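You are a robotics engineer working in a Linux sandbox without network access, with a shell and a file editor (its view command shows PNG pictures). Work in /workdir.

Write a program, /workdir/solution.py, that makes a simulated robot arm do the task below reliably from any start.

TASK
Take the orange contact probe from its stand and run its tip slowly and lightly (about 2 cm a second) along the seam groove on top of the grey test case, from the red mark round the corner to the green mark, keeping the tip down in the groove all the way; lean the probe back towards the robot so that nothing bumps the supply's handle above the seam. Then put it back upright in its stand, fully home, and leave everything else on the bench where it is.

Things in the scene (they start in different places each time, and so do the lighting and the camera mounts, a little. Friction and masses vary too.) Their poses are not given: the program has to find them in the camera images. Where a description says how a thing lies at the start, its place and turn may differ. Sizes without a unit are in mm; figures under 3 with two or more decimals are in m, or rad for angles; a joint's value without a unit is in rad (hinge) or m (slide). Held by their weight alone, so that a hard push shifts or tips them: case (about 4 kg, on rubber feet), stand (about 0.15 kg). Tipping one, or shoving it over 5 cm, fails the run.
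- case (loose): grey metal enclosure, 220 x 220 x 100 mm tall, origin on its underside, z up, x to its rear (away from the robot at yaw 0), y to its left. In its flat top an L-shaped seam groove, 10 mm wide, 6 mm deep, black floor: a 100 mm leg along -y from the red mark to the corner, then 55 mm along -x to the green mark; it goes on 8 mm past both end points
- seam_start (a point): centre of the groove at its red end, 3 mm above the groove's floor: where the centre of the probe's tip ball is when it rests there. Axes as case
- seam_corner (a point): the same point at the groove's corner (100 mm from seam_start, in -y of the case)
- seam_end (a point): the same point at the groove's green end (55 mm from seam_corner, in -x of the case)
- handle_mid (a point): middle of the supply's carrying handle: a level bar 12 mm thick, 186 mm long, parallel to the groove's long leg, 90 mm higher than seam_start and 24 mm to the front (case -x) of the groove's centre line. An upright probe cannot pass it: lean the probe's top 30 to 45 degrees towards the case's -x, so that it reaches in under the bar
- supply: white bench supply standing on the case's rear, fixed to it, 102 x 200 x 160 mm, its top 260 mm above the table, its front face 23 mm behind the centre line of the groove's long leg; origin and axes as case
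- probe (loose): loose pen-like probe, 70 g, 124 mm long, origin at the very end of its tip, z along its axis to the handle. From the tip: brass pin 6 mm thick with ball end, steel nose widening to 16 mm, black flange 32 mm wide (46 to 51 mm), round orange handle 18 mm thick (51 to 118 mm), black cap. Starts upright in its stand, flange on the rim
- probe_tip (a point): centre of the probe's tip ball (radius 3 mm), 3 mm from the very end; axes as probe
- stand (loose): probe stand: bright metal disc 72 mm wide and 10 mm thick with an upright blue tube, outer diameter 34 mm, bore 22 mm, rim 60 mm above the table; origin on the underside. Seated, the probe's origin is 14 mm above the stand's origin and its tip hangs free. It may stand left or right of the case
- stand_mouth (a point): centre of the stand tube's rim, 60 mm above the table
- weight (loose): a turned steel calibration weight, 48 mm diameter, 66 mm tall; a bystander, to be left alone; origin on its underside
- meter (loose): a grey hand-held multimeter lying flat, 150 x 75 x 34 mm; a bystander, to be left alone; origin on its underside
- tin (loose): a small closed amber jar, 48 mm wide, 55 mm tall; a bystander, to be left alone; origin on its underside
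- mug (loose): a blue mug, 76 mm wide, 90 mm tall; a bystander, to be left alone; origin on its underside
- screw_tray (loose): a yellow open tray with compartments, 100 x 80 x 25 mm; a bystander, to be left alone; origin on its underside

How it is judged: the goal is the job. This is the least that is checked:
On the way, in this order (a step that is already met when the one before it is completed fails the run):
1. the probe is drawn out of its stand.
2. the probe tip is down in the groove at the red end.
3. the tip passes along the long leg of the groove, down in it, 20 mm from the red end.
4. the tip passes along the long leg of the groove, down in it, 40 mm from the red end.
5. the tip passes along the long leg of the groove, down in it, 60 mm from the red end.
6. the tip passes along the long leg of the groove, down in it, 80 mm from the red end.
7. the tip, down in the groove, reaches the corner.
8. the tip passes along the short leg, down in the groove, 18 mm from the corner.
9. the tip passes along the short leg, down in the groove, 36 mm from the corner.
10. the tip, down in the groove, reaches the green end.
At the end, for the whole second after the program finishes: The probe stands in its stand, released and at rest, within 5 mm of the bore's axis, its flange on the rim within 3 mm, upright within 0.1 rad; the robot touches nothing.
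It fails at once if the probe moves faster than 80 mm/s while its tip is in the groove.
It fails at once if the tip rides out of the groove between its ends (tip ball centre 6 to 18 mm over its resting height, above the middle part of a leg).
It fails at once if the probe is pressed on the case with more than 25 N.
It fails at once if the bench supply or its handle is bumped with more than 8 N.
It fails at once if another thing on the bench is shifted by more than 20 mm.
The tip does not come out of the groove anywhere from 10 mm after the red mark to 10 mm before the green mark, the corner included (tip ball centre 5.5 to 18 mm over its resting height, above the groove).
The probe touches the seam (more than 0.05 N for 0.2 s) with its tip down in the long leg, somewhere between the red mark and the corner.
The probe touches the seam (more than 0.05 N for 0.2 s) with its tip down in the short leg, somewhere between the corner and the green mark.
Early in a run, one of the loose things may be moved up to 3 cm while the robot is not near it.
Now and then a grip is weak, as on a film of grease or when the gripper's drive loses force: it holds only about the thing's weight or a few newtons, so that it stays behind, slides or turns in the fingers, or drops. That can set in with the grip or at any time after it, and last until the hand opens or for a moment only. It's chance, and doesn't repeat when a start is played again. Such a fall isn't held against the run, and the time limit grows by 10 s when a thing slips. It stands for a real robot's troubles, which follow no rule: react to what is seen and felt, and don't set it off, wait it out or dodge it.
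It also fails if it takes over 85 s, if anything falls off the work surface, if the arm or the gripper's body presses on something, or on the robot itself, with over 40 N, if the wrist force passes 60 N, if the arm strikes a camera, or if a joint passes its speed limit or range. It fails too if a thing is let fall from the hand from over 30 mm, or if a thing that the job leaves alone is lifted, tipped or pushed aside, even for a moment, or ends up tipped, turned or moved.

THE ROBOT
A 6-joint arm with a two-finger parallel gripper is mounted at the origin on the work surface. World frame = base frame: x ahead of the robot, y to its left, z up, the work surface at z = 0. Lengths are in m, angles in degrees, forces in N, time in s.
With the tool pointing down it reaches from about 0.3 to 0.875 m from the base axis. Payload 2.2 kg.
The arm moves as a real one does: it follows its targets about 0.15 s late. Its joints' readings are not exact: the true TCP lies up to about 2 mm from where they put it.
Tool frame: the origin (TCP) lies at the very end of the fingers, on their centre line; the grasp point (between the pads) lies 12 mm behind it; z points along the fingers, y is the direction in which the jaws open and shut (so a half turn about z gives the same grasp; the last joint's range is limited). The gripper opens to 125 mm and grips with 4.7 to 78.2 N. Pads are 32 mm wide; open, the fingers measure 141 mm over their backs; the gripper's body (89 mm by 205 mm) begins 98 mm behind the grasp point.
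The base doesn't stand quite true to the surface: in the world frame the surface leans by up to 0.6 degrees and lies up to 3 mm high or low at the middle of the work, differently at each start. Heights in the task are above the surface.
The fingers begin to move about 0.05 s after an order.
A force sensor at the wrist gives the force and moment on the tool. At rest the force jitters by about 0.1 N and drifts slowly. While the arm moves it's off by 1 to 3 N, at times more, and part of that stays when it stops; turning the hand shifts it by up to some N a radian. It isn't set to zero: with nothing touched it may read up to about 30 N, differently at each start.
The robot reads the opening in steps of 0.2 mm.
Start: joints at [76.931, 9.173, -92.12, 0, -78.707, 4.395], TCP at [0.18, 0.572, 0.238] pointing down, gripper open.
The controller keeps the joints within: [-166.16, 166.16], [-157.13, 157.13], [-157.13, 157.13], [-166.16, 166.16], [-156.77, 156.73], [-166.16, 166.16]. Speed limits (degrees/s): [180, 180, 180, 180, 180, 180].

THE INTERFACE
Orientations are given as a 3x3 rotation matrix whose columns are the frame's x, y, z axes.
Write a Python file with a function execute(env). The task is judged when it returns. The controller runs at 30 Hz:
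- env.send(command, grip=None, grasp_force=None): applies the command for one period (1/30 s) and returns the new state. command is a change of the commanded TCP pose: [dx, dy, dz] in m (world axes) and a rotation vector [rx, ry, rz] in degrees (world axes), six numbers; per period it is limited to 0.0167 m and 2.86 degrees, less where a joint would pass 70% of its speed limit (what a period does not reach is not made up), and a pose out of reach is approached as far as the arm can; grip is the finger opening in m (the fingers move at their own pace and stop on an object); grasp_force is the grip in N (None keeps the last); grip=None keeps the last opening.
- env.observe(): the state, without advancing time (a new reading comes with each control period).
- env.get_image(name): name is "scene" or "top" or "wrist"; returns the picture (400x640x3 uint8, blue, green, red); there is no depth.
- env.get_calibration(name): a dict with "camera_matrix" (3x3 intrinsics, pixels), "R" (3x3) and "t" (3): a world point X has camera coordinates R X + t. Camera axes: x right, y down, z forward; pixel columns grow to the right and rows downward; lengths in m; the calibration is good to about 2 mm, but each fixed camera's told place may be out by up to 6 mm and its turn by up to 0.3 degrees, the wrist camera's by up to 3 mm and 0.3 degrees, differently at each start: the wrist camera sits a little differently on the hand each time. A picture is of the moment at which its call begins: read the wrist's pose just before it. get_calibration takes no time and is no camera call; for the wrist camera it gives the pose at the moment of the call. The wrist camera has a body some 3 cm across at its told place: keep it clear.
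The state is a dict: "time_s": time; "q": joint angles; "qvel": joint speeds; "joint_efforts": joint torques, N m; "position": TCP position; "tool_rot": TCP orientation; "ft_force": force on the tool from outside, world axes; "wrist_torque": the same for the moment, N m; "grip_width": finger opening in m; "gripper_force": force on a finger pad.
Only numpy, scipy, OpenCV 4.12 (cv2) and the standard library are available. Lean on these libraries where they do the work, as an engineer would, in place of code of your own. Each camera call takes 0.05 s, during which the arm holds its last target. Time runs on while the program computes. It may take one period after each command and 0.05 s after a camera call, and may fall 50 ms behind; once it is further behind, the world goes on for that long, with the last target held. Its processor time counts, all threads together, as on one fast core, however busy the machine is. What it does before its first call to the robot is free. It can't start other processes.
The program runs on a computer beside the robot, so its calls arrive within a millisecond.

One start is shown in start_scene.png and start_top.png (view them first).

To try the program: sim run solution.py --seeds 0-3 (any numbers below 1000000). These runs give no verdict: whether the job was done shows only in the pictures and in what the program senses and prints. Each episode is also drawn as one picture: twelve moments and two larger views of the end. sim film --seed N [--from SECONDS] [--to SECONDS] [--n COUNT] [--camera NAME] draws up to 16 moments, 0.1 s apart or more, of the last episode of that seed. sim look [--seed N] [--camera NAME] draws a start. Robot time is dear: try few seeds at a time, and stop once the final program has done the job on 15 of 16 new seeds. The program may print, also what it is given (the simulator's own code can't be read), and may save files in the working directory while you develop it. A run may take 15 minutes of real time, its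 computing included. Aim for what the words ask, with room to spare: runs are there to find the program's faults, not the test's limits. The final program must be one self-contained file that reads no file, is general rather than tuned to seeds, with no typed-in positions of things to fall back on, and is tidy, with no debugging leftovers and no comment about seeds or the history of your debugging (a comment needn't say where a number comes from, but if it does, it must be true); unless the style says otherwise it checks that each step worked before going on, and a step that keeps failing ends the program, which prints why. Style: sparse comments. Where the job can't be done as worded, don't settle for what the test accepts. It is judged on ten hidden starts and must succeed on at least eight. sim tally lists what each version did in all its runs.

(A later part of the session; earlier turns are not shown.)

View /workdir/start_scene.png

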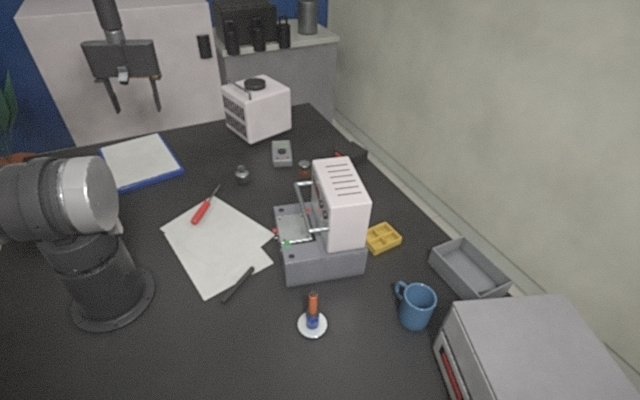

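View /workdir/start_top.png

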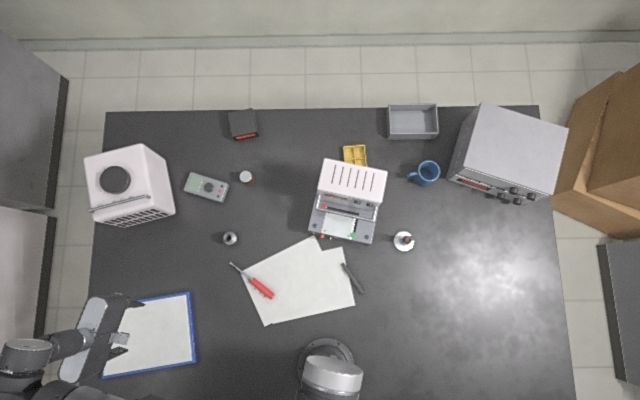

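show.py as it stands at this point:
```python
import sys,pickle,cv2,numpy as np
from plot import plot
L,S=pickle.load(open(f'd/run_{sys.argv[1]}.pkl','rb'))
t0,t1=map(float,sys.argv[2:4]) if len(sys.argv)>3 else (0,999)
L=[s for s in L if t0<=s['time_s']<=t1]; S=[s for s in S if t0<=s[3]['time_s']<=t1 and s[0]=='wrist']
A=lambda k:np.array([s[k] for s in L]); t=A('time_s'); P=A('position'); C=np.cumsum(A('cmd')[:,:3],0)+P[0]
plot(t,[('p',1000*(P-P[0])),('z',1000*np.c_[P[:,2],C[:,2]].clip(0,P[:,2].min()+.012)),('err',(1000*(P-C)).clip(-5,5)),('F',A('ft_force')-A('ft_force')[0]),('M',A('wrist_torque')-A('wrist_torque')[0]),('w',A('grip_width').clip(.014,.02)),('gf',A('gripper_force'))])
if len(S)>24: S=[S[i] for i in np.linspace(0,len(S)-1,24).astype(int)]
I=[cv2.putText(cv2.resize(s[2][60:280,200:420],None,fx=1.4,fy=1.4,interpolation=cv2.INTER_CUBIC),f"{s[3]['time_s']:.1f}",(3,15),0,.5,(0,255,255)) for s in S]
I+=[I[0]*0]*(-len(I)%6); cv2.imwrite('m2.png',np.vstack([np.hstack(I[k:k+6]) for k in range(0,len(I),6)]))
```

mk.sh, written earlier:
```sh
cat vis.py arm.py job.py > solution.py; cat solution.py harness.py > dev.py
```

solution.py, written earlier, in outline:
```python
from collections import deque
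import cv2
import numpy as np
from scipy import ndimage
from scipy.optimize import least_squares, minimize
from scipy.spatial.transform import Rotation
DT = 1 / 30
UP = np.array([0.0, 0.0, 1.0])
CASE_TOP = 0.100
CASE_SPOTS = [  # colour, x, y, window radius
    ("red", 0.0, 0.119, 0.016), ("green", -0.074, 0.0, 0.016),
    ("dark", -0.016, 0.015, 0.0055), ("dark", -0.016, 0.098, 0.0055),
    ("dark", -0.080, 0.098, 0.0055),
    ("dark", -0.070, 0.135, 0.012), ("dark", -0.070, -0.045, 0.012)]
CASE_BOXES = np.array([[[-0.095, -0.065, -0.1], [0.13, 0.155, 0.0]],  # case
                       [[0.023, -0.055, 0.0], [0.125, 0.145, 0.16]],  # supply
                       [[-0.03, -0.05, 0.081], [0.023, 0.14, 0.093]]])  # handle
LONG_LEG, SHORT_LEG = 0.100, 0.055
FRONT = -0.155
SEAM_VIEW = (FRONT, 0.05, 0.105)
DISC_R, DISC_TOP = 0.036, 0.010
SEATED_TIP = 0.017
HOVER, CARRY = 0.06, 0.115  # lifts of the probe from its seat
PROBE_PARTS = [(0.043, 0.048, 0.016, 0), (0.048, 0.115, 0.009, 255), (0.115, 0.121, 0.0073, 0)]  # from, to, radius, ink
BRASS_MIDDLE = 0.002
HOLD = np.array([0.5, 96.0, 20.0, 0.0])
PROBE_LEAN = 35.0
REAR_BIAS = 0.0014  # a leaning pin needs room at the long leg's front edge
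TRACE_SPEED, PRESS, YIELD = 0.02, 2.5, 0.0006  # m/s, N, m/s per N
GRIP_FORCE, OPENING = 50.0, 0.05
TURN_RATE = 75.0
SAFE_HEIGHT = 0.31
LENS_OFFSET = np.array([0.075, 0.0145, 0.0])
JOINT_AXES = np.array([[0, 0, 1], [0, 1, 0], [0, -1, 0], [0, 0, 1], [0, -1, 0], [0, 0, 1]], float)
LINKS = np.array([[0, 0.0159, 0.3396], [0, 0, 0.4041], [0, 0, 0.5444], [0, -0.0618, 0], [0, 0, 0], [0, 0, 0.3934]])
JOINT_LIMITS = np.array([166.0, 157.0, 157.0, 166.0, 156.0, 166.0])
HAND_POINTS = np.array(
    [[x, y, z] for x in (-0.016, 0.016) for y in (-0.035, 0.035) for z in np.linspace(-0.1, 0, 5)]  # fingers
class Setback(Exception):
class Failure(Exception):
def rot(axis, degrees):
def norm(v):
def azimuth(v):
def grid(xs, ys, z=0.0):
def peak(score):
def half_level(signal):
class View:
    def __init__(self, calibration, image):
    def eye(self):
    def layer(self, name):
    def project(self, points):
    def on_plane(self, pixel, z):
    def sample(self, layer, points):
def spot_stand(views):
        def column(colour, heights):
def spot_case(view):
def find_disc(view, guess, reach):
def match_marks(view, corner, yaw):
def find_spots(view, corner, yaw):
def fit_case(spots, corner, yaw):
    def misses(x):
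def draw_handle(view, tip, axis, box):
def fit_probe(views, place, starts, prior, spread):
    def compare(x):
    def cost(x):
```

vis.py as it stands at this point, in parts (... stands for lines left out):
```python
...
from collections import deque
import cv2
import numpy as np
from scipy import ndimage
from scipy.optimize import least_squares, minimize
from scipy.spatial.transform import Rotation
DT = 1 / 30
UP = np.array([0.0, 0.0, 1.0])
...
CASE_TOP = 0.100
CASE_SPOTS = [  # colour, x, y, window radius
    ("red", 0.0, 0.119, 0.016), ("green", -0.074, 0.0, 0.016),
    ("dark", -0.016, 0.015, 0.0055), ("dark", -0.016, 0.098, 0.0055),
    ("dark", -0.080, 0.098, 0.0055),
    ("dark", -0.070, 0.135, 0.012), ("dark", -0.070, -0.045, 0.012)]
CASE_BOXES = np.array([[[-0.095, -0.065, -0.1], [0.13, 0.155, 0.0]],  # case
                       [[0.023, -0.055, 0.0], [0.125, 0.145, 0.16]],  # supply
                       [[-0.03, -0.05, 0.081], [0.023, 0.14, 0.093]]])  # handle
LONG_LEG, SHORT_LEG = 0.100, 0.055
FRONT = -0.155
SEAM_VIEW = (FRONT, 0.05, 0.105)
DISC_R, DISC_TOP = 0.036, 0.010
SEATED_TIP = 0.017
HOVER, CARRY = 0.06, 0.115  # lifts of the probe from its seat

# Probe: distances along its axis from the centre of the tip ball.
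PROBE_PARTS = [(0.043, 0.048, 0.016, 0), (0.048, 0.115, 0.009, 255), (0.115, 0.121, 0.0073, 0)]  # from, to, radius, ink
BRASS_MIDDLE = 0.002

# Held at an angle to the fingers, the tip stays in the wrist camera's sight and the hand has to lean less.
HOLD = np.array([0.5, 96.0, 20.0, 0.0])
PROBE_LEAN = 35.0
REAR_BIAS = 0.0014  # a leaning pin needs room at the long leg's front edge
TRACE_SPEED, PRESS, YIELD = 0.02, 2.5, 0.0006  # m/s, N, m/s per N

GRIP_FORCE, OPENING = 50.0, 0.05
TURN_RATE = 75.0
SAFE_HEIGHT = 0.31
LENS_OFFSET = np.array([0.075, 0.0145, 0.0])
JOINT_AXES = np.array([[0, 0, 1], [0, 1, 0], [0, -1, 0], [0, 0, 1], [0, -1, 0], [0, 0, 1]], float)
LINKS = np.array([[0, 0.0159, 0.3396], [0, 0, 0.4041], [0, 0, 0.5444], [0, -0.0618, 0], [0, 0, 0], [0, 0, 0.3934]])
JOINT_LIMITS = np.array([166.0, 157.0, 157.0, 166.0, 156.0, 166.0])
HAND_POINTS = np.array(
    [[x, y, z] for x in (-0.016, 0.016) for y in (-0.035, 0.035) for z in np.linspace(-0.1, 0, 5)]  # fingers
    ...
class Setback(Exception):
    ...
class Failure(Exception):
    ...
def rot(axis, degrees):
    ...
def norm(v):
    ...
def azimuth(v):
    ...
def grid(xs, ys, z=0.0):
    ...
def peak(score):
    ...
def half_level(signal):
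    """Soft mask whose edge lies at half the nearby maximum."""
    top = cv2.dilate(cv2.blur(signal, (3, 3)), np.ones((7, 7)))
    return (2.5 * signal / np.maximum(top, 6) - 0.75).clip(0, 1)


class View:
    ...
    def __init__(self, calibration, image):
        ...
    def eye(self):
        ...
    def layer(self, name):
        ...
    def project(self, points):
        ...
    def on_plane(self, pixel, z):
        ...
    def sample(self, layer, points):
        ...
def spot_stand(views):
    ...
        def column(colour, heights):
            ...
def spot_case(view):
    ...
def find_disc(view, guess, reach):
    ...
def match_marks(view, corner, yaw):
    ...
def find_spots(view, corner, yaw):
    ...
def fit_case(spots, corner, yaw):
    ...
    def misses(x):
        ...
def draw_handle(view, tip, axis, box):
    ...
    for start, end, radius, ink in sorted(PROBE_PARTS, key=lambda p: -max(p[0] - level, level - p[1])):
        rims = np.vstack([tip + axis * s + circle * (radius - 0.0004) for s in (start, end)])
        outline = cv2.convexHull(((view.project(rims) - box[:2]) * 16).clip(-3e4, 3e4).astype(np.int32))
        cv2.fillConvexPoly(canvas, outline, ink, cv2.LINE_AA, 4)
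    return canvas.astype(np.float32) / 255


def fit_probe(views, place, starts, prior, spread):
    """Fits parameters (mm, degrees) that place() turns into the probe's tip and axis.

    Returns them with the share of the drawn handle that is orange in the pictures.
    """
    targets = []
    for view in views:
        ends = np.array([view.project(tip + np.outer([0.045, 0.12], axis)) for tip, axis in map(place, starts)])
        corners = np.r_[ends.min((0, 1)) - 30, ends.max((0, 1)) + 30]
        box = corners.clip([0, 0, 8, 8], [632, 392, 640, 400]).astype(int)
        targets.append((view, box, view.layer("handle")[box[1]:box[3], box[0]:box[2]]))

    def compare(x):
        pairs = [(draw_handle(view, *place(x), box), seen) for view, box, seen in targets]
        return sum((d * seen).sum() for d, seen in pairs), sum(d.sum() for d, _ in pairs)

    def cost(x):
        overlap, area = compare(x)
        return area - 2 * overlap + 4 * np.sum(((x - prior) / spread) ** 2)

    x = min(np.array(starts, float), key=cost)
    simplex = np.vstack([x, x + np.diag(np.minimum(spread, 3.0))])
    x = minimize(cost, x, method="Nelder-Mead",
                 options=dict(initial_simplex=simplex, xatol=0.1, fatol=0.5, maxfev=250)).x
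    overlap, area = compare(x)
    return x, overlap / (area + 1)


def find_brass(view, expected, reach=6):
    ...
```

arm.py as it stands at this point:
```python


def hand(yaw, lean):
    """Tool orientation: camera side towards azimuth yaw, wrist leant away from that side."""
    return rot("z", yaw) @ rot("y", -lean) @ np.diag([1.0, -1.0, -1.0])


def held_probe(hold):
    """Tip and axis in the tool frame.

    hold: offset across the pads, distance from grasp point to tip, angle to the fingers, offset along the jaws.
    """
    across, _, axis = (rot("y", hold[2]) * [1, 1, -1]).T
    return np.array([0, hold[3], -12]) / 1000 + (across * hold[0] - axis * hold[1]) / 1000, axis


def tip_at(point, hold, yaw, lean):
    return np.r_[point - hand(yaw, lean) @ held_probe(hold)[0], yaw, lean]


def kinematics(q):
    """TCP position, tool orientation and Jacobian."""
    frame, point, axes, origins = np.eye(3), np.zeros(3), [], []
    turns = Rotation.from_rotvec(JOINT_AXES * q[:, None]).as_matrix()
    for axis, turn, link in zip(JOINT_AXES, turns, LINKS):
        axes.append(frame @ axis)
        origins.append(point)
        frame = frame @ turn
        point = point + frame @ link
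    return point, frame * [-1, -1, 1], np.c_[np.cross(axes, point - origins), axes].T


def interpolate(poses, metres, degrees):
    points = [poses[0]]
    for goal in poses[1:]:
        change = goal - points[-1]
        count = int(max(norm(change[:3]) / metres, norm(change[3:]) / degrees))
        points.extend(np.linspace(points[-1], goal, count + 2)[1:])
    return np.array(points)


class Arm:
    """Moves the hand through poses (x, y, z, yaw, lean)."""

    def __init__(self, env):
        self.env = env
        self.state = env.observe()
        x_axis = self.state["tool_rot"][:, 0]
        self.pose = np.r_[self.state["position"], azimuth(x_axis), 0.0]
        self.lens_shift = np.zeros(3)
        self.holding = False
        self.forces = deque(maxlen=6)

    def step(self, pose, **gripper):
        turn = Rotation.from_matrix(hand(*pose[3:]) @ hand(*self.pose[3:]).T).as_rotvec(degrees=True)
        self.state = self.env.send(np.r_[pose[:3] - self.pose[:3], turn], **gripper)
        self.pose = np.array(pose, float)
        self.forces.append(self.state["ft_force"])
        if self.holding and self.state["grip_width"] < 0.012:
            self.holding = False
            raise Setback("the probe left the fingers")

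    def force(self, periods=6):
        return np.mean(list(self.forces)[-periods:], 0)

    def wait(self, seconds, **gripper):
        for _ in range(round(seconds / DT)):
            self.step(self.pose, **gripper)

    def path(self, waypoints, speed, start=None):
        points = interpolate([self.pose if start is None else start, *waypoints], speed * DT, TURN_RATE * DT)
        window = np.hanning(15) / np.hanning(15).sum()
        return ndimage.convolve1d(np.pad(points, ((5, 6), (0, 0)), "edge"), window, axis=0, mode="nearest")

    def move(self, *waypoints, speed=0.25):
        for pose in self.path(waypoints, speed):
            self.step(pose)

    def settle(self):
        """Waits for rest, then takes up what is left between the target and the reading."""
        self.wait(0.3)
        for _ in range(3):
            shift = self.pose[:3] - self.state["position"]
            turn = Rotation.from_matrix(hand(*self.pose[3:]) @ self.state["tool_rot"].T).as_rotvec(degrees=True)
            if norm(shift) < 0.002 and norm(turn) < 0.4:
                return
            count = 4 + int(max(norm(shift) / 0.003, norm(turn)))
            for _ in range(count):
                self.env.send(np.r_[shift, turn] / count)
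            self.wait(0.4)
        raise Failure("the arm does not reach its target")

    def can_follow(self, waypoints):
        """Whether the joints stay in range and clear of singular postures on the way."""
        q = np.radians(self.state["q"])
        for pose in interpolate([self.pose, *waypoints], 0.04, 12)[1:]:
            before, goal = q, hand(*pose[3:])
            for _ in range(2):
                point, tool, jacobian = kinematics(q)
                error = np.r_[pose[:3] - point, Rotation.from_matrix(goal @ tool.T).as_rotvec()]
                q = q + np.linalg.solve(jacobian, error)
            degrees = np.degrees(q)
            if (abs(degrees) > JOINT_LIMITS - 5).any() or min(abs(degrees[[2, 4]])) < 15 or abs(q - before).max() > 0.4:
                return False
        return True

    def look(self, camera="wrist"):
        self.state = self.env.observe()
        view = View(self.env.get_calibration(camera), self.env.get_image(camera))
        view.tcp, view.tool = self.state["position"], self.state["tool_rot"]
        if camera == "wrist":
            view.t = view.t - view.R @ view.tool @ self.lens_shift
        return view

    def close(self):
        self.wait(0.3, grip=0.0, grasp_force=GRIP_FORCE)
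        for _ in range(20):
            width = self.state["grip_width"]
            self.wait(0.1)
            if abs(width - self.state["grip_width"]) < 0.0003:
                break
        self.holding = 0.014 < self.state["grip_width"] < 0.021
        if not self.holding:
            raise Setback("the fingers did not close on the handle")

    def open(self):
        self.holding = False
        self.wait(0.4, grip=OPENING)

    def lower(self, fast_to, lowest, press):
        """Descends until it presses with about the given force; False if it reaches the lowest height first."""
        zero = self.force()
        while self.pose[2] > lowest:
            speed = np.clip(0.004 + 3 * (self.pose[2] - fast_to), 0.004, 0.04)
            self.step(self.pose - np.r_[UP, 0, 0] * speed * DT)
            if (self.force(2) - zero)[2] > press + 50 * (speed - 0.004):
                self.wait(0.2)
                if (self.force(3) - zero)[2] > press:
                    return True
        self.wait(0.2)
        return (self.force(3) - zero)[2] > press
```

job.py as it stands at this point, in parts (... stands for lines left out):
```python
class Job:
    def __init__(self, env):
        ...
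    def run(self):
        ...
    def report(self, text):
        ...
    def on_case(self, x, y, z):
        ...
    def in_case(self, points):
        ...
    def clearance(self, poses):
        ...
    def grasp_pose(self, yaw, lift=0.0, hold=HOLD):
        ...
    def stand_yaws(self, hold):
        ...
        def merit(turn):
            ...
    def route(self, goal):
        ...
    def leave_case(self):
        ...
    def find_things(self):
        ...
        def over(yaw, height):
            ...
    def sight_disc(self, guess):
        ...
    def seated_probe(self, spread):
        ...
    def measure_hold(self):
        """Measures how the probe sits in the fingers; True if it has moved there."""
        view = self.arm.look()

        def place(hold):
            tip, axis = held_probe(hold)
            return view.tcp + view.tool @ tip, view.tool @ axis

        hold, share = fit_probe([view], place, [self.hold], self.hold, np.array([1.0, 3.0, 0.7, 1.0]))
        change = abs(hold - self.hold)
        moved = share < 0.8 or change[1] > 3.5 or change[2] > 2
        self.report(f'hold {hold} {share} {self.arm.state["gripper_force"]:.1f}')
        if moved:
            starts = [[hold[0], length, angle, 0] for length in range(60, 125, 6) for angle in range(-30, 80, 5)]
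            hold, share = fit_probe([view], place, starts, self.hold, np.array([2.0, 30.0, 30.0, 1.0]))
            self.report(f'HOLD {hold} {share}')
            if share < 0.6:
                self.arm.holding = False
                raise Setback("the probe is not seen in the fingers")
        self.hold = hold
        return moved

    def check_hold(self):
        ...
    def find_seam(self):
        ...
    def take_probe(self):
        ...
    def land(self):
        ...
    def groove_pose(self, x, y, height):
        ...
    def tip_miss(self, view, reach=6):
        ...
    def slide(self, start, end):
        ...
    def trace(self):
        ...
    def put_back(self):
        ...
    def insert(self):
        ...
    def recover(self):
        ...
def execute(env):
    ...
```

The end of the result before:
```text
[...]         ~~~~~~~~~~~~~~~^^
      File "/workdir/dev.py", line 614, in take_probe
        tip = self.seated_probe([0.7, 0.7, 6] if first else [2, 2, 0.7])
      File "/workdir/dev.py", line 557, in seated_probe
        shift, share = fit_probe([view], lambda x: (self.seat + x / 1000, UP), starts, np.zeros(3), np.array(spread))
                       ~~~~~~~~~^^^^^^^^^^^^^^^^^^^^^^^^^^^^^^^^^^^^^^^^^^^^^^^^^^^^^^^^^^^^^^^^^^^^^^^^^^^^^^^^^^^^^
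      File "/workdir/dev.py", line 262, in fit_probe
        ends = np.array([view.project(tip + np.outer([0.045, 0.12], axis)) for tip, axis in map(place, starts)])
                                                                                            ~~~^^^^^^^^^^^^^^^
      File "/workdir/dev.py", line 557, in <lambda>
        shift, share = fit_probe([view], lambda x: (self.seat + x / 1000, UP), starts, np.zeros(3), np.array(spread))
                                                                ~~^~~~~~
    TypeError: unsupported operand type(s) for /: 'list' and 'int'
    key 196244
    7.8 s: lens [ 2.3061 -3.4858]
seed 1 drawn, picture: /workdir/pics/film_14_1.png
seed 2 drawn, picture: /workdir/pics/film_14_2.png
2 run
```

```bash
cd /workdir; python3 - <<'E'
s=open('vis.py').read()
s=s.replace("    targets = []\n","    starts, targets = np.array(starts, float), []\n").replace("x = min(np.array(starts, float), key=cost)","x = min(starts, key=cost)")
open('vis.py','w').write(s)
E
sh mk.sh; sim run dev.py --seeds 1
```

```text
seed 1: ran (45.68 s, 0.07 s of it while the program computed)
  peaks (forces smoothed over 0.04 s; joint_speed as a share of its limit): {'wrist_N': 5.44, 'joint_speed': 0.42}
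  printed:
    key 165290
    8.1 s: lens [1.6884 0.1865]
    10.4 s: seated [-0.2487  0.8239  6.582 ] 0.9713892936706543
    10.4 s: disc [-0.5754 -0.2174 13.582 ]
    12.0 s: hold [ 1.0197 96.2319 20.7505 -0.7956] 0.8881279230117798 50.0
    12.8 s: hold [ 1.1237 96.1599 20.8258 -1.1187] 0.8894055485725403 50.0
    13.9 s: hold [ 1.1332 95.5511 20.9618 -1.6787] 0.8917653560638428 50.0
    19.1 s: hold [ 1.2026 97.4977 20.6133 -1.1794] 0.9112958908081055 50.0
    19.1 s: case [array([0.7287, 0.0579, 0.1037]), np.float64(12.927093859637456)] 7
    20.1 s: case [array([0.7287, 0.0578, 0.1035]), np.float64(12.973616009840848)] 7
    22.2 s: red [0.3717 0.151  0.    ]
    22.2 s: miss [ 0.2469 -1.1326 -0.    ]
    24.6 s: touch True -1.0 [-1.4566  0.1993  4.0971] [0.5856 0.1346 0.    ]
    30.2 s: leg mean [-0.3225  0.7742  2.9379 -0.601   0.7567] min [-2.1957  0.1617  1.3899 -0.6486  0.    ] max [0.6256 2.5067 6.0581 0.     1.1162]
    33.6 s: leg mean [ 0.4595  0.0444  2.5054 -0.0165 -0.1765] min [-0.234  -0.3928  1.4547 -0.0173 -0.295 ] max [0.9319 0.6581 3.3531 0.     0.0054]
    33.6 s: short 0.7135003566889203
    34.9 s: hold [ 1.1452 97.5209 20.374  -1.1795] 0.9112874865531921 50.0
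    38.5 s: hold [ 1.0943 96.2059 20.6475 -1.3354] 0.890695333480835 50.0
    39.5 s: stand shift [-0.2548  0.4179  0.    ]
    42.7 s: home True -0.9
    44.3 s: seated [0.7989 0.7444 0.2685] 0.9680345058441162
    44.3 s: done
seed 1 drawn, picture: /workdir/pics/film_15_1.png
1 run
```

```bash
cd /workdir; python3 - <<'E'
s=open('vis.py').read()
s=s.replace("[0.5, 96.0, 20.0, 0.0]","[0.5, 96.0, 20.0]"); open('vis.py','w').write(s)
s=open('arm.py').read()
s=s.replace("[0, hold[3], -12]) / 1000","[0, 0, -0.012])").replace(", offset along the jaws.",".");open('arm.py','w').write(s)
s=open('job.py').read()
s=s.replace("0.7, 1.0]","0.7]").replace("30.0, 30.0, 1.0]","30.0, 30.0]").replace("length, angle, 0]","length, angle]");open('job.py','w').write(s)
E
sh mk.sh; sim run dev.py --seeds 2-7
```

```text
seed 2: ran (34.47 s, 0.05 s of it while the program computed)
  peaks (forces smoothed over 0.04 s; joint_speed as a share of its limit): {'wrist_N': 12.34, 'joint_speed': 0.41}
  printed:
    key 196244
    7.8 s: lens [ 2.3144 -3.4643]
    10.1 s: seated [-0.3828 -0.5882  0.9635] 0.9778375029563904
    10.1 s: disc [1.1433 0.1428 7.9635]
    11.7 s: hold [ 2.3951 95.1967 20.1712] 0.8844354748725891 49.9
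    12.6 s: hold [ 3.9589 93.1612 19.7744] 0.8848631381988525 49.9
    13.7 s: hold [ 5.5636 91.2624 19.6786] 0.8758809566497803 49.9
    18.3 s: hold [ 7.0578 89.3438 19.1803] 0.8641684651374817 49.9
    18.4 s: case [array([0.6711, 0.0269, 0.1047]), np.float64(-11.938704342211675)] 7
    20.7 s: red [-0.3735  0.6911  0.    ]
    20.7 s: miss [-0.0315 -0.4191 -0.    ]
    21.6 s: touch True 5.6 [-3.7931 -0.8598  7.0155] [ 0.2343 -0.0287 -0.    ]
    21.6 s: the tip did not go down into the groove
    23.8 s: hold [ 8.5128 87.4479 18.7931] 0.864109218120575 49.9
    26.8 s: hold [ 9.4225 85.8735 18.3211] 0.8866075277328491 49.9
    27.8 s: stand shift [0.1917 0.0658 0.    ]
    29.7 s: home True 6.7
    31.3 s: seated [8.0607 0.2414 0.9128] 0.9787223935127258
    31.3 s: the probe is not home
    33.1 s: stopped: dropped
seed 3: ran (49.37 s)
  peaks (forces smoothed over 0.04 s; joint_speed as a share of its limit): {'wrist_N': 7.54, 'joint_speed': 0.42}
  printed:
    key 33545
    8.0 s: lens [ 0.3904 -1.7268]
    10.2 s: seated [-0.6481  0.4806 -0.215 ] 0.9782319664955139
    10.2 s: disc [ 1.276  -0.2342  6.785 ]
    11.9 s: hold [ 1.8043 95.231  20.8491] 0.9312774538993835 37.4
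    12.8 s: hold [ 3.0971 98.8733 20.6222] 0.9129042029380798 50.0
    12.8 s: HOLD [ 5.5432 95.8244 19.2571] 0.9171805381774902
    12.8 s: the probe slipped in the fingers
    12.8 s: hold [ 6.0317 95.1091 19.1567] 0.916796863079071 50.0
    13.9 s: home True 4.0
    15.6 s: seated [-0.9345 -0.4315  0.277 ] 0.9781147241592407
    16.4 s: seated [-1.0814 -0.4572  0.1459] 0.9802663326263428
    18.0 s: hold [ 1.534  94.7073 20.5965] 0.9238143563270569 50.0
    18.9 s: hold [ 2.3054 93.5368 20.7245] 0.9153223037719727 50.0
    19.9 s: hold [ 2.9143 92.9922 20.7379] 0.9125270247459412 50.0
    24.9 s: hold [ 3.6928 92.8781 20.6211] 0.8996722102165222 50.0
    24.9 s: case [array([ 0.6886, -0.0365,  0.1041]), np.float64(2.4492058891691957)] 6
    25.8 s: case [array([ 0.6885, -0.0365,  0.1042]), np.float64(2.419025820771486)] 6
    28.0 s: red [0.5705 0.3523 0.    ]
    28.0 s: miss [-1.0073 -0.6667  0.    ]
    29.5 s: touch True 2.2 [-0.9247  0.0942  3.5649] [-0.0099  0.2178  0.    ]
    35.2 s: leg mean [-0.1282  0.5638  2.8833 -0.3268  0.867 ] min [-1.8175 -0.2527  0.65   -0.3584  0.    ] max [0.4772 2.1693 6.43   0.     1.3229]
    38.6 s: leg mean [ 0.4428  0.049   2.1112 -0.0001 -0.3446] min [-0.1717 -0.4758  1.4815 -0.0001 -0.7851] max [1.0079 0.5026 2.5739 0.     0.    ]
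    38.6 s: short 0.7051009941864556
    40.0 s: hold [ 4.9996 91.2926 20.542 ] 0.8978314399719238 50.0
    43.2 s: hold [ 4.9611 90.2411 20.4652] 0.891918957233429 50.0
    44.2 s: stand shift [-0.1587  0.1235 -0.    ]
    46.4 s: home True 3.8
    48.0 s: seated [ 4.9996 -0.0367  0.6832] 0.9747940301895142
    48.0 s: done
seed 4: ran (43.82 s)
  peaks (forces smoothed over 0.04 s; joint_speed as a share of its limit): {'wrist_N': 6.41, 'joint_speed': 0.4}
  printed:
    key 34039
    7.8 s: lens [-0.1335 -1.887 ]
    10.0 s: seated [-0.1434  0.8552  7.0813] 0.964267909526825
    10.0 s: disc [-1.6146 -0.469  14.0813]
    11.5 s: hold [ 0.9914 96.4971 20.0809] 0.885662317276001 50.0
    12.4 s: hold [ 1.4633 95.8579 20.2851] 0.8832381367683411 50.0
    13.5 s: hold [ 2.0662 95.2514 20.4169] 0.8801006078720093 50.0
    18.2 s: hold [ 2.0571 95.3869 19.9931] 0.8844634294509888 50.0
    18.3 s: case [array([ 0.6496, -0.1282,  0.1051]), np.float64(-11.71867590375796)] 7
    19.1 s: case [array([ 0.6496, -0.1283,  0.105 ]), np.float64(-11.749063746802682)] 7
    21.4 s: red [-0.0235  0.0549  0.    ]
    21.4 s: miss [ 0.755 -0.366  0.   ]
    23.3 s: touch True 0.5 [-1.2691  0.0665  4.588 ] [0.759  0.1596 0.    ]
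    29.0 s: leg mean [-0.0323  0.725   2.9662 -0.4196  0.9027] min [-2.1242 -0.0145  2.006  -0.4604  0.    ] max [0.7837 1.8858 6.8965 0.     1.0801]
    32.4 s: leg mean [ 0.855  -0.0138  2.4156 -0.0071 -0.2442] min [ 0.1537 -0.5648  1.5483 -0.0086 -0.43  ] max [1.483  0.6877 3.2968 0.     0.0122]
    32.4 s: short 1.1144832879490112
    33.7 s: hold [ 1.5143 95.6057 19.6014] 0.8414726257324219 50.0
    36.8 s: hold [ 2.1943 95.0858 20.0542] 0.8899328708648682 50.0
    37.8 s: stand shift [-0.3981  0.6614  0.    ]
    40.8 s: home True 0.1
    42.5 s: seated [1.8946 0.0103 0.2772] 0.961569607257843
    42.5 s: done
seed 5: ran (39.08 s, 0.07 s of it while the program computed)
  peaks (forces smoothed over 0.04 s; joint_speed as a share of its limit): {'wrist_N': 10.38, 'joint_speed': 0.43}
  printed:
    key 1822
    6.6 s: lens [-2.147  -3.2329]
    8.8 s: seated [-0.2813 -0.2272  5.3743] 0.9583999514579773
    8.9 s: disc [-0.7619 -0.2566 12.3743]
    10.4 s: hold [ 1.9212 97.1207 19.6107] 0.8664956092834473 50.0
    11.3 s: hold [ 3.219  95.5957 19.0976] 0.8683593273162842 50.0
    12.4 s: hold [ 3.9999 94.4551 18.7744] 0.8686730861663818 50.0
    16.1 s: hold [ 5.4453 92.201  18.7551] 0.8854633569717407 50.0
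    16.2 s: case [array([ 0.5713, -0.1186,  0.1014]), np.float64(-6.338011267715642)] 6
    17.1 s: case [array([ 0.5712, -0.1188,  0.1021]), np.float64(-6.379277191143392)] 7
    19.3 s: red [0.7928 0.8009 0.    ]
    19.3 s: miss [ 0.8127 -0.1642  0.    ]
    20.4 s: touch True 3.7 [-5.0353  0.1235  8.2196] [-0.014  -0.0489 -0.    ]
    26.1 s: leg mean [ 0.055   0.8518  2.9028 -0.9523  0.5792] min [-5.368   0.05    0.3799 -1.4378  0.    ] max [1.6986 2.4341 8.7477 0.     0.9951]
    29.5 s: leg mean [ 1.5503  0.1763  2.2019 -0.0489 -0.6311] min [ 0.2597 -0.29   -0.0732 -0.0524 -0.9306] max [2.5041 0.8437 3.6397 0.     0.    ]
    29.5 s: short 1.0849724160278476
    29.6 s: hold [ 6.0763 91.1759 19.0382] 0.8958784937858582 50.0
    32.9 s: hold [ 6.4096 90.81   18.5555] 0.8585321307182312 50.0
    33.9 s: stand shift [-0.8602 -1.0194  0.    ]
    36.1 s: home True 3.6
    37.7 s: seated [ 4.4233 -1.1012  0.5021] 0.9584345817565918
    37.7 s: done
seed 6: ran (54.18 s, 0.05 s of it while the program computed)
  peaks (forces smoothed over 0.04 s; joint_speed as a share of its limit): {'wrist_N': 14.58, 'joint_speed': 0.43}
  printed:
    key 201103
    6.1 s: lens [ 0.6891 -2.5348]
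    7.3 s: seated [-0.1404  0.7289  8.7604] 0.9823005795478821
    7.3 s: disc [-1.3936  0.3784 15.7604]
    8.8 s: hold [ 2.2646 93.0664 21.1905] 0.924375593662262 50.0
    9.7 s: hold [ 3.985  90.4923 21.663 ] 0.914353609085083 50.0
    10.8 s: hold [ 5.1363 89.2051 22.0418] 0.9009273052215576 50.0
    14.3 s: hold [ 5.4946 90.3725 21.3521] 0.9056693911552429 50.0
    14.4 s: case [array([0.6103, 0.0034, 0.1087]), np.float64(-3.478214051973675)] 7
    15.2 s: case [array([0.6102, 0.0034, 0.1089]), np.float64(-3.4926603652009534)] 7
    17.4 s: red [0.4722 0.0168 0.    ]
    17.4 s: miss [-1.1535 -0.8904  0.    ]
    18.6 s: touch True 4.2 [-4.6538  0.0377  7.795 ] [ 0.3409 -0.065   0.    ]
    18.6 s: the tip did not go down into the groove
    20.7 s: hold [ 5.6944 90.175  20.8385] 0.9159888029098511 50.0
    23.7 s: hold [ 6.2406 87.715  21.1893] 0.9030958414077759 50.0
    24.6 s: stand shift [-1.247  -0.6814  0.    ]
    26.6 s: home True 5.7
    28.8 s: seated [ 5.2911 -2.8402  0.6182] 0.9846365451812744
    29.6 s: seated [ 5.2423 -2.7391  0.661 ] 0.9821341633796692
    31.2 s: hold [ 2.2402 93.0038 20.9079] 0.9111273884773254 49.9
    32.0 s: hold [ 4.1688 89.7989 21.3274] 0.9016721248626709 49.9
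    33.1 s: hold [ 4.9781 89.0548 21.4886] 0.9006040096282959 49.9
    37.7 s: hold [ 5.7352 89.9949 20.7768] 0.9052948951721191 49.9
    37.8 s: case [array([0.6102, 0.0033, 0.1089]), np.float64(-3.492827968781722)] 7
    40.0 s: red [0.3298 0.1687 0.    ]
    40.0 s: miss [-0.8714  0.3906 -0.    ]
    41.0 s: touch True 4.8 [-4.4971 -0.5306  6.4577] [ 0.3299 -0.2241  0.    ]
    41.0 s: the tip did not go down into the groove
    43.2 s: hold [ 6.3075 88.8607 20.1864] 0.9121627807617188 49.9
    46.1 s: hold [ 7.0606 86.3858 20.5902] 0.9011980295181274 49.9
    47.1 s: stand shift [ 4.1959 -3.9461  0.    ]
    49.4 s: home True 7.3
    51.0 s: seated [ 6.6579 -3.6728  1.0392] 0.9744340181350708
    51.0 s: the probe is not home
    52.8 s: stopped: dropped
seed 7: ran (42.82 s, 0.07 s of it while the program computed)
  peaks (forces smoothed over 0.04 s; joint_speed as a share of its limit): {'wrist_N': 13.31, 'joint_speed': 0.41}
  printed:
    key 14373
    7.8 s: lens [ 1.1482 -1.5514]
    10.1 s: seated [-0.2655 -0.5095  0.1682] 0.9738231897354126
    10.1 s: disc [ 0.9783 -0.2509  7.1682]
    11.7 s: hold [ 2.2489 93.3155 20.7912] 0.8616735935211182 49.9
    12.6 s: hold [ 3.6344 91.4112 21.0741] 0.8572386503219604 49.9
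    13.7 s: hold [ 4.8165 89.8093 21.0547] 0.8613988757133484 49.9
    17.5 s: hold [ 6.022  91.933  20.6789] 0.8929444551467896 49.9
    17.5 s: case [array([0.6383, 0.0723, 0.1079]), np.float64(-7.680878754762981)] 7
    19.6 s: red [0.7793 0.1225 0.    ]
    19.6 s: miss [-2.1778 -0.8345  0.    ]
    20.9 s: touch True 3.0 [-3.2795  0.173   7.0421] [ 0.2465 -0.0456  0.    ]
    26.5 s: leg mean [-0.3845  0.6526  3.3568 -1.0317  1.1158] min [-3.7966 -0.2132  1.4083 -1.0977  0.    ] max [0.547  2.5632 8.0021 0.     1.4612]
    29.9 s: leg mean [ 0.6147 -0.1953  2.3096  0.0387 -0.2884] min [-0.2166 -0.9697  1.6603 -0.0002 -0.4429] max [1.0536 0.5089 2.9377 0.0586 0.0079]
    29.9 s: short -0.09994446567113818
    31.3 s: hold [ 7.1116 90.4625 20.5146] 0.8921046257019043 49.9
    34.5 s: hold [ 7.5592 86.4765 20.2628] 0.8339290022850037 49.9
    34.5 s: HOLD [ 8.2432 85.46   19.8703] 0.8332732319831848
    35.4 s: hold [ 8.6585 84.9906 19.5379] 0.8481418490409851 49.9
    36.2 s: stand shift [ 0.1505 -0.0745  0.    ]
    38.0 s: home True 7.9
    39.7 s: seated [ 8.2368 -1.2672  0.7311] 0.9618405699729919
    39.7 s: the probe is not home
    41.5 s: stopped: dropped
seed 2 drawn, picture: /workdir/pics/film_21_2.png
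seed 3 drawn, picture: /workdir/pics/film_21_3.png
seed 4 drawn, picture: /workdir/pics/film_21_4.png
seed 5 drawn, picture: /workdir/pics/film_21_5.png
seed 6 drawn, picture: /workdir/pics/film_21_6.png
seed 7 drawn, picture: /workdir/pics/film_21_7.png
6 run
```

```bash
cd /workdir; python3 show.py 33545 10 20; cp m.png m4.png; cat > a9.py <<'E'
import pickle,cv2,numpy as np
from solution import *
rows=[]
for k in (196244,33545,34039,1822,201103,14373):
    L,S=pickle.load(open(f'd/run_{k}.pkl','rb')); S=[s for s in S if s[0]=='wrist' and s[3]['grip_width']<.02][:12]
    I=[np.vstack([s[2][150:310,260:340],cv2.cvtColor((View(s[1],s[2]).layer('handle')[185:300,260:340]*255).astype(np.uint8),8)]) for s in S]; I+=[I[0]*0]*(12-len(I)); rows.append(np.hstack(I))
cv2.imwrite('m.png',np.hstack([np.vstack(rows[:3]),np.vstack(rows[3:])]))
E
python3 a9.py
```

View /workdir/m4.png

View /workdir/m.png

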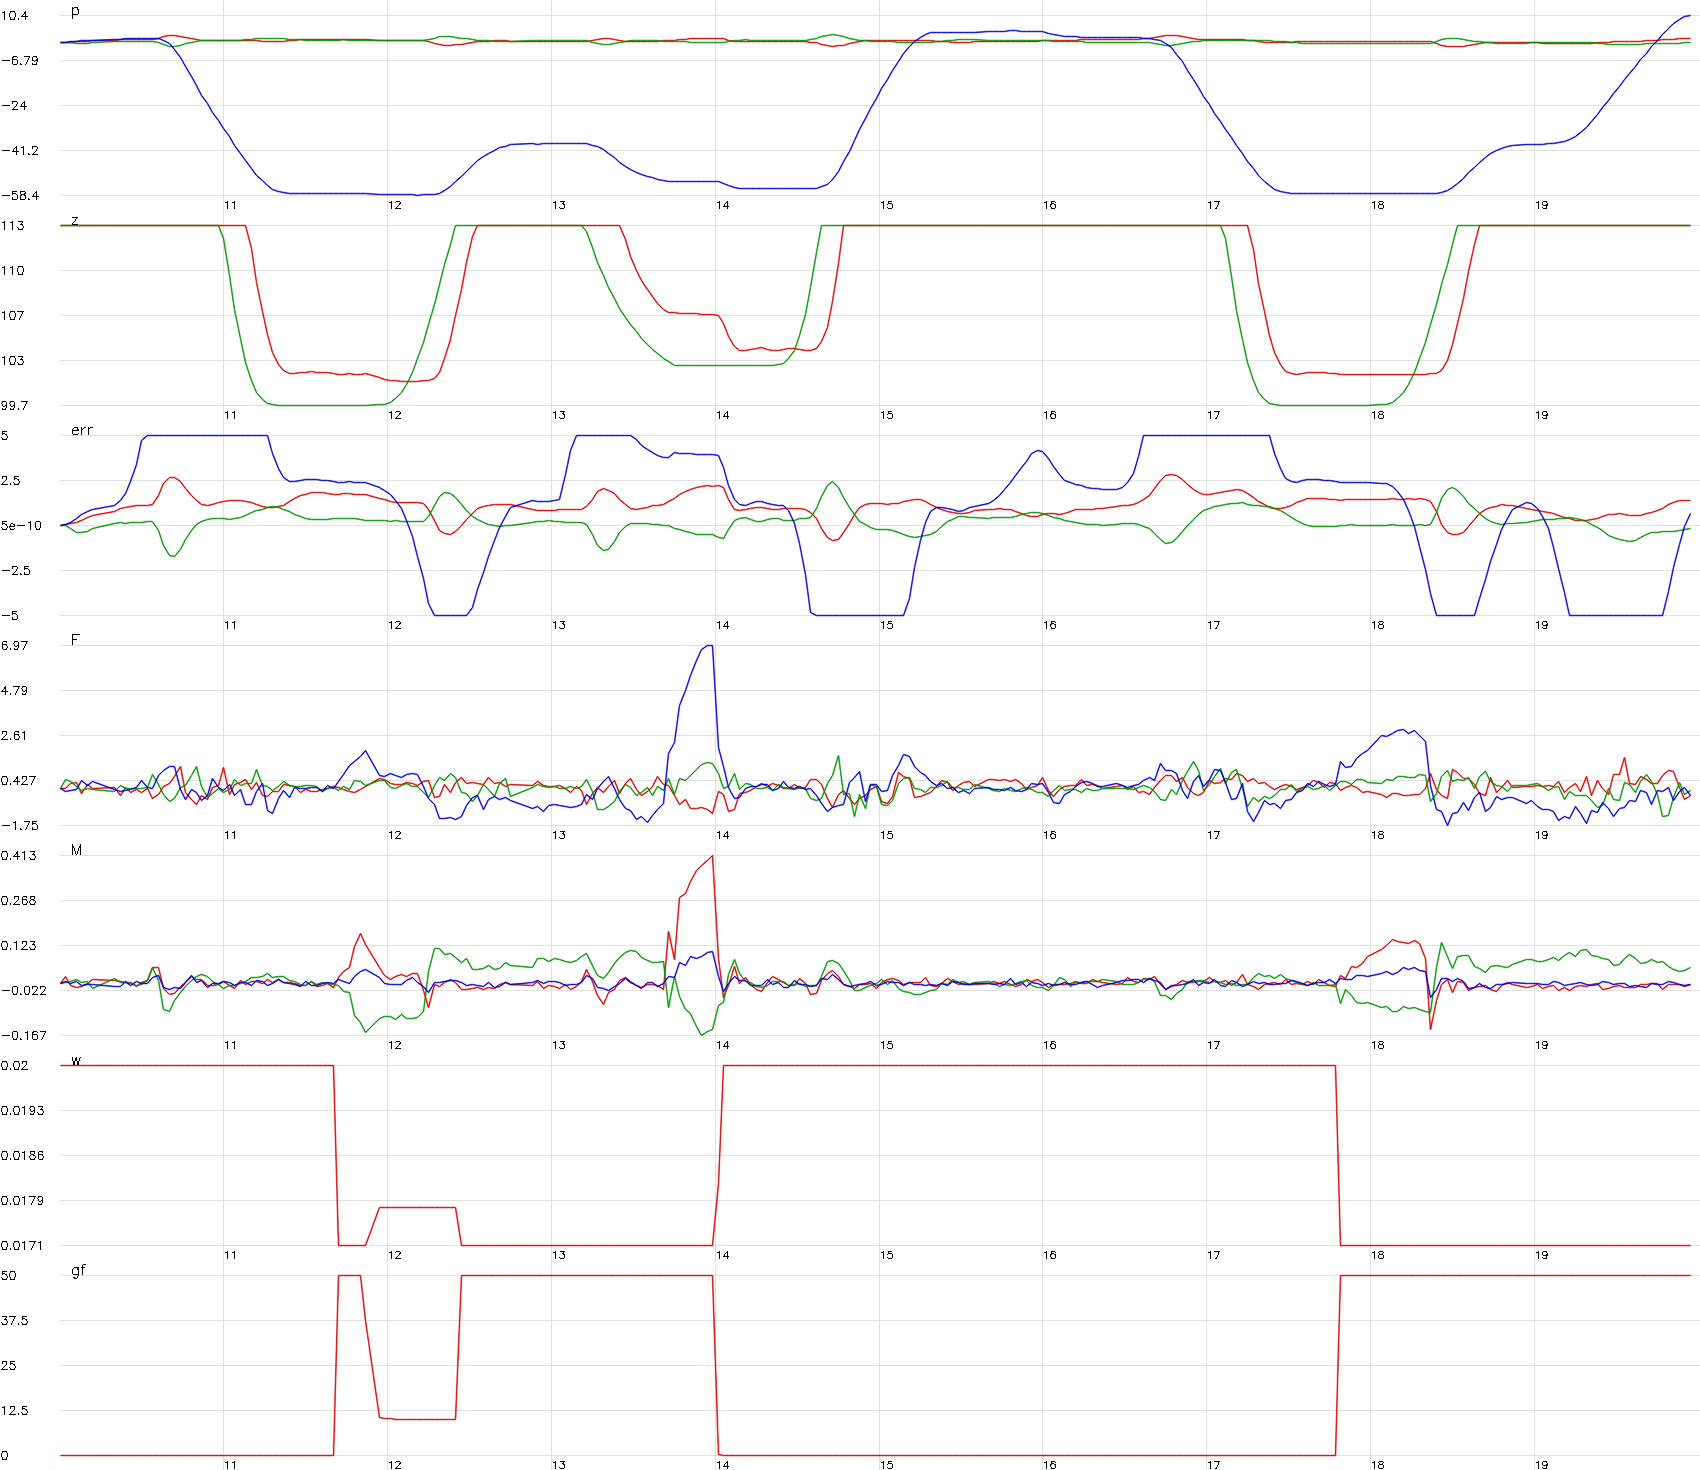

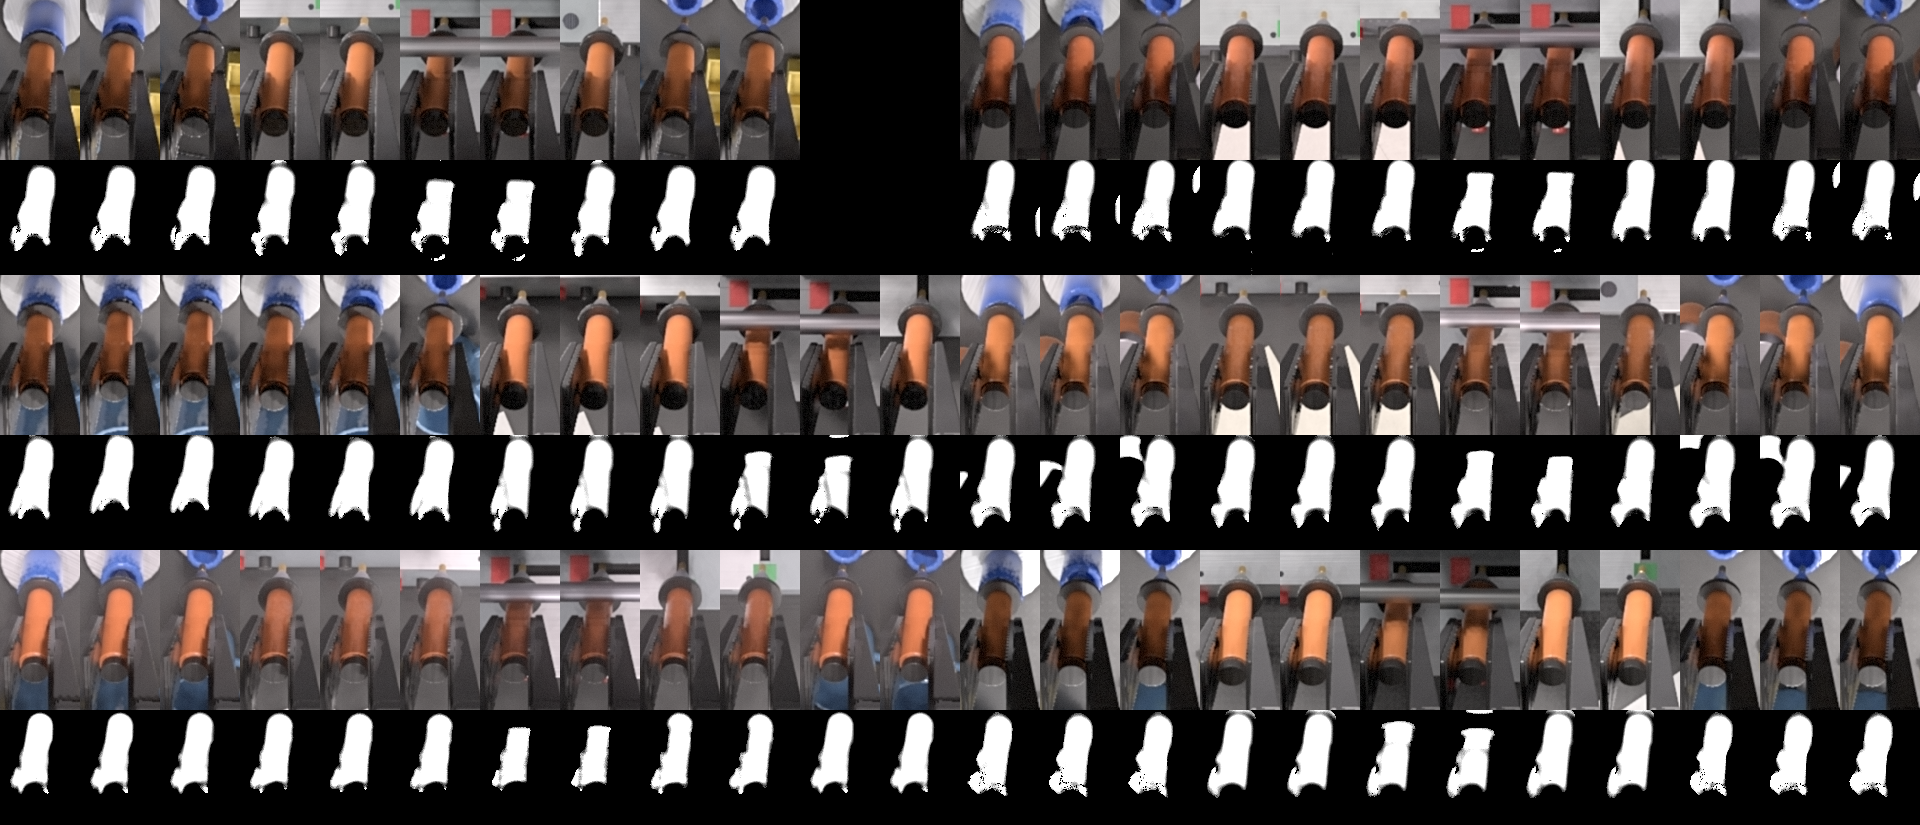

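```bash
cd /workdir; python3 - <<'E'
s=open('vis.py').read()
s=s.replace("np.ones((7, 7)))\n    return (2.5 * signal / np.maximum(top, 6) - 0.75)","np.ones((13, 13)))\n    return (2.5 * signal / np.maximum(top, 6) - 0.75)")
s=s.replace("def fit_probe(views, place, starts, prior, spread):","def fit_probe(views, place, starts, prior, spread, ends_only=False):")
s=s.replace('''        targets.append((view, box, view.layer("handle")[box[1]:box[3], box[0]:box[2]]))
''','''        seen = view.layer("handle")[box[1]:box[3], box[0]:box[2]]
        weight = np.ones_like(seen)
        if ends_only:
            tip, axis = place(prior)
            a, b = view.project(tip + np.outer([0.045, 0.12], axis)) - box[:2]
            rows, columns = np.indices(seen.shape)
            weight *= abs(columns - a[0] - (rows - a[1]) * (b[0] - a[0]) / (b[1] - a[1])) < 5
        targets.append((view, box, seen, weight))
''')
s=s.replace("[(draw_handle(view, *place(x), box), seen) for view, box, seen in targets]","[(draw_handle(view, *place(x), box) * weight, seen) for view, box, seen, weight in targets]")
s=s.replace("4 * np.sum(((x","2 * np.sum(((x")
open('vis.py','w').write(s)
E
sh mk.sh; cat > a10.py <<'E'
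import pickle,cv2,numpy as np
from solution import *
np.set_printoptions(precision=1,suppress=True,linewidth=200)
for k,e in ((165290,(1.7,.2)),(196244,(2.3,-3.5)),(33545,(.4,-1.7)),(34039,(-.1,-1.9)),(1822,(-2.1,-3.2)),(201103,(.7,-2.5)),(14373,(1.1,-1.6))):
    L,S=pickle.load(open(f'd/run_{k}.pkl','rb')); S=[s for s in S if s[0]=='wrist']; out=[]
    def mk(s):
        v=View(s[1],s[2]); st=s[3]; v.t=v.t-v.R@st['tool_rot']@[e[0]/1e3,e[1]/1e3,0]; return v,st
    v,st=mk(S[2]); seat=st['position']+st['tool_rot']@held_probe(HOLD)[0]-UP*.06
    print(k,'seat',fit_probe([v],lambda x:(seat+x/1000,UP),[[0,0,0]],np.zeros(3),np.array([.5,.5,6])),fit_probe([v],lambda x:(seat+x/1000,UP),[[0,0,0]],np.zeros(3),np.array([.3,.3,6]),True))
    for s in [s for s in S if s[3]['grip_width']<.02][:13]:
        v,st=mk(s)
        def pl(x):
            t,a=held_probe([.5,*x]); return st['position']+st['tool_rot']@t,st['tool_rot']@a
        x,sh=fit_probe([v],pl,[HOLD[1:]],HOLD[1:],np.array([8,8.]),True)
        t,a=pl(HOLD[1:]); b=find_brass(v,t+a*.002)
        out.append(f'{x} {sh:.2f} {"-" if b is None else b-v.project(t+a*.002)}')
    print('  '+'\n  '.join(' | '.join(out[i:i+5]) for i in range(0,len(out),5)))
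E
python3 a10.py
```

```text
165290 seat (array([-0. ,  1.2,  7.7]), np.float32(0.9474896)) (array([0. , 0. , 7.6]), np.float32(0.98859745))
  [98.3 20.6] 0.98 - | [98.2 20.3] 0.99 - | [98.2 20.2] 0.98 - | [98.4 20.1] 0.99 [ 0.2 -3.4] | [98.6 20. ] 0.99 [ 0.2 -3.3]
  [98.5 19.8] 0.99 [-0.2 -3.3] | [93.2 10.1] 0.98 [-0. -3.] | [92.7  9.7] 0.99 [-0.2 -3.7] | [98.5 20.5] 0.99 [-0.8 -4.7] | [98.3 19.6] 0.99 [-0.5 -3.6]
  [98.4 20.1] 0.99 [-0.3 -3.2] | [98.1 20.3] 0.98 -
196244 seat (array([ 0.1, -0.4,  2.1]), np.float32(0.9623824)) (array([-0. , -0. ,  2.1]), np.float32(0.98301977))
  [97.3 19.5] 0.98 - | [96.7 19.8] 0.98 - | [97.3 19.3] 0.98 - | [97.6 20. ] 0.98 [ 0.3 -1.9] | [97.6 20. ] 0.98 [ 0.3 -1.9]
  [91.4  9.1] 0.97 [ 0.1 -1.8] | [91.1  9.2] 0.97 [ 0.1 -2.1] | [97.5 19.8] 0.98 [ 0.4 -1.8] | [96.9 20.1] 0.98 [ 2.3 -1.8] | [96.7 20.2] 0.98 -
33545 seat (array([-0.3,  0.8,  0.8]), np.float32(0.96606314)) (array([-0. ,  0. ,  0.1]), np.float32(0.98101497))
  [97.2 20.6] 0.98 - | [102.9  19.1] 0.98 - | [103.   19.3] 0.97 - | [96.5 19.6] 0.98 - | [96.5 19.8] 0.98 -
  [96.8 19.4] 0.98 - | [97.3 20.1] 0.98 [ 0.3 -1.1] | [97.3 20.1] 0.98 [ 0.3 -1.1] | [97.3 20.1] 0.98 [ 0.3 -0.5] | [92.5 10.7] 0.96 [ 0.6 -1.4]
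  [89.6  7.5] 0.94 [ 0.3 -1.4] | [97.5 20.5] 0.98 [ 0.4 -2.2] | [97.6 20.3] 0.98 [ 0.1 -1.5]
34039 seat (array([0.2, 1.1, 8.3]), np.float32(0.94133645)) (array([ 0. , -0. ,  8.8]), np.float32(0.98352295))
  [97.3 20.5] 0.99 - | [97.2 20.5] 0.99 - | [97.3 20.6] 0.99 - | [97.  19.9] 0.99 [ 0.4 -2.3] | [97.1 20. ] 0.99 [ 0.4 -2.3]
  [96.8 19.4] 0.99 [ 0.5 -2.2] | [91.   9.2] 0.96 [ 0.4 -2.3] | [91.7 10.8] 0.98 [ 0.2 -3.2] | [96.7 20.6] 0.99 [ 0.  -4.1] | [96.7 19.8] 0.99 [ 0.1 -2.3]
  [97.3 20.6] 0.99 [ 2.4 -1.2] | [97.3 20.6] 0.99 -
1822 seat (array([ 0. , -0.4,  5.7]), np.float32(0.9194871)) (array([-0. , -0. ,  6.4]), np.float32(0.9881164))
  [98.8 19.4] 0.99 - | [99.  19.3] 0.99 - | [99.1 19.1] 0.99 - | [98.  19.8] 0.98 [ 0.1 -2.6] | [97.9 19.7] 0.99 [ 0.1 -2.6]
  [98.  19.7] 0.99 [ 0.2 -2.6] | [93.  10.2] 0.99 [ 0.  -2.2] | [93.2 10.4] 0.99 [ 0.1 -2.1] | [98.1 20.5] 0.99 [-0.3 -4.4] | [98.1 20.5] 0.99 [-0.3 -4.5]
  [98.7 19.5] 0.98 [ 1.9 -2.1] | [99.  19.3] 0.98 -
201103 seat (array([0.3, 0.5, 5.4]), np.float32(0.96977305)) (array([-0. ,  0. ,  4.9]), np.float32(0.9909492))
  [97.9 20.5] 0.99 - | [97.8 20.2] 0.99 - | [97.8 20.2] 0.99 - | [97.1 20.7] 0.99 [ 0.5 -2.5] | [97.1 20.7] 0.99 [ 0.6 -2.4]
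  [96.8 20.5] 0.99 [ 0.6 -2.4] | [92.3 11.9] 0.99 [ 0.7 -2.9] | [88.7  8.1] 0.98 [ 0.8 -3.3] | [96.9 20.5] 0.99 [ 0.9 -2.6] | [97.8 20.2] 0.99 -
  [97.8 20.3] 0.98 - | [97.3 19.9] 0.99 - | [97.6 19.7] 0.99 -
14373 seat (array([-0.1, -0.3,  1.3]), np.float32(0.96149844)) (array([-0. , -0. ,  1.3]), np.float32(0.9830656))
  [96.7 20.6] 0.98 - | [96.8 19.9] 0.98 - | [95.9 20.7] 0.97 - | [98.  21.3] 0.99 [ 0.5 -1.5] | [98.  21.3] 0.99 [ 0.5 -1.5]
  [95.2 15.7] 0.96 [ 0.6 -2. ] | [91.6 10.5] 0.95 [ 0.6 -2.3] | [97.6 22.1] 0.98 [ 0.3 -3.2] | [97.7 21.9] 0.98 [ 0.2 -2. ] | [97.3 19.4] 0.98 -
  [96.9 20.5] 0.98 - | [96.9 20.3] 0.98 -
```

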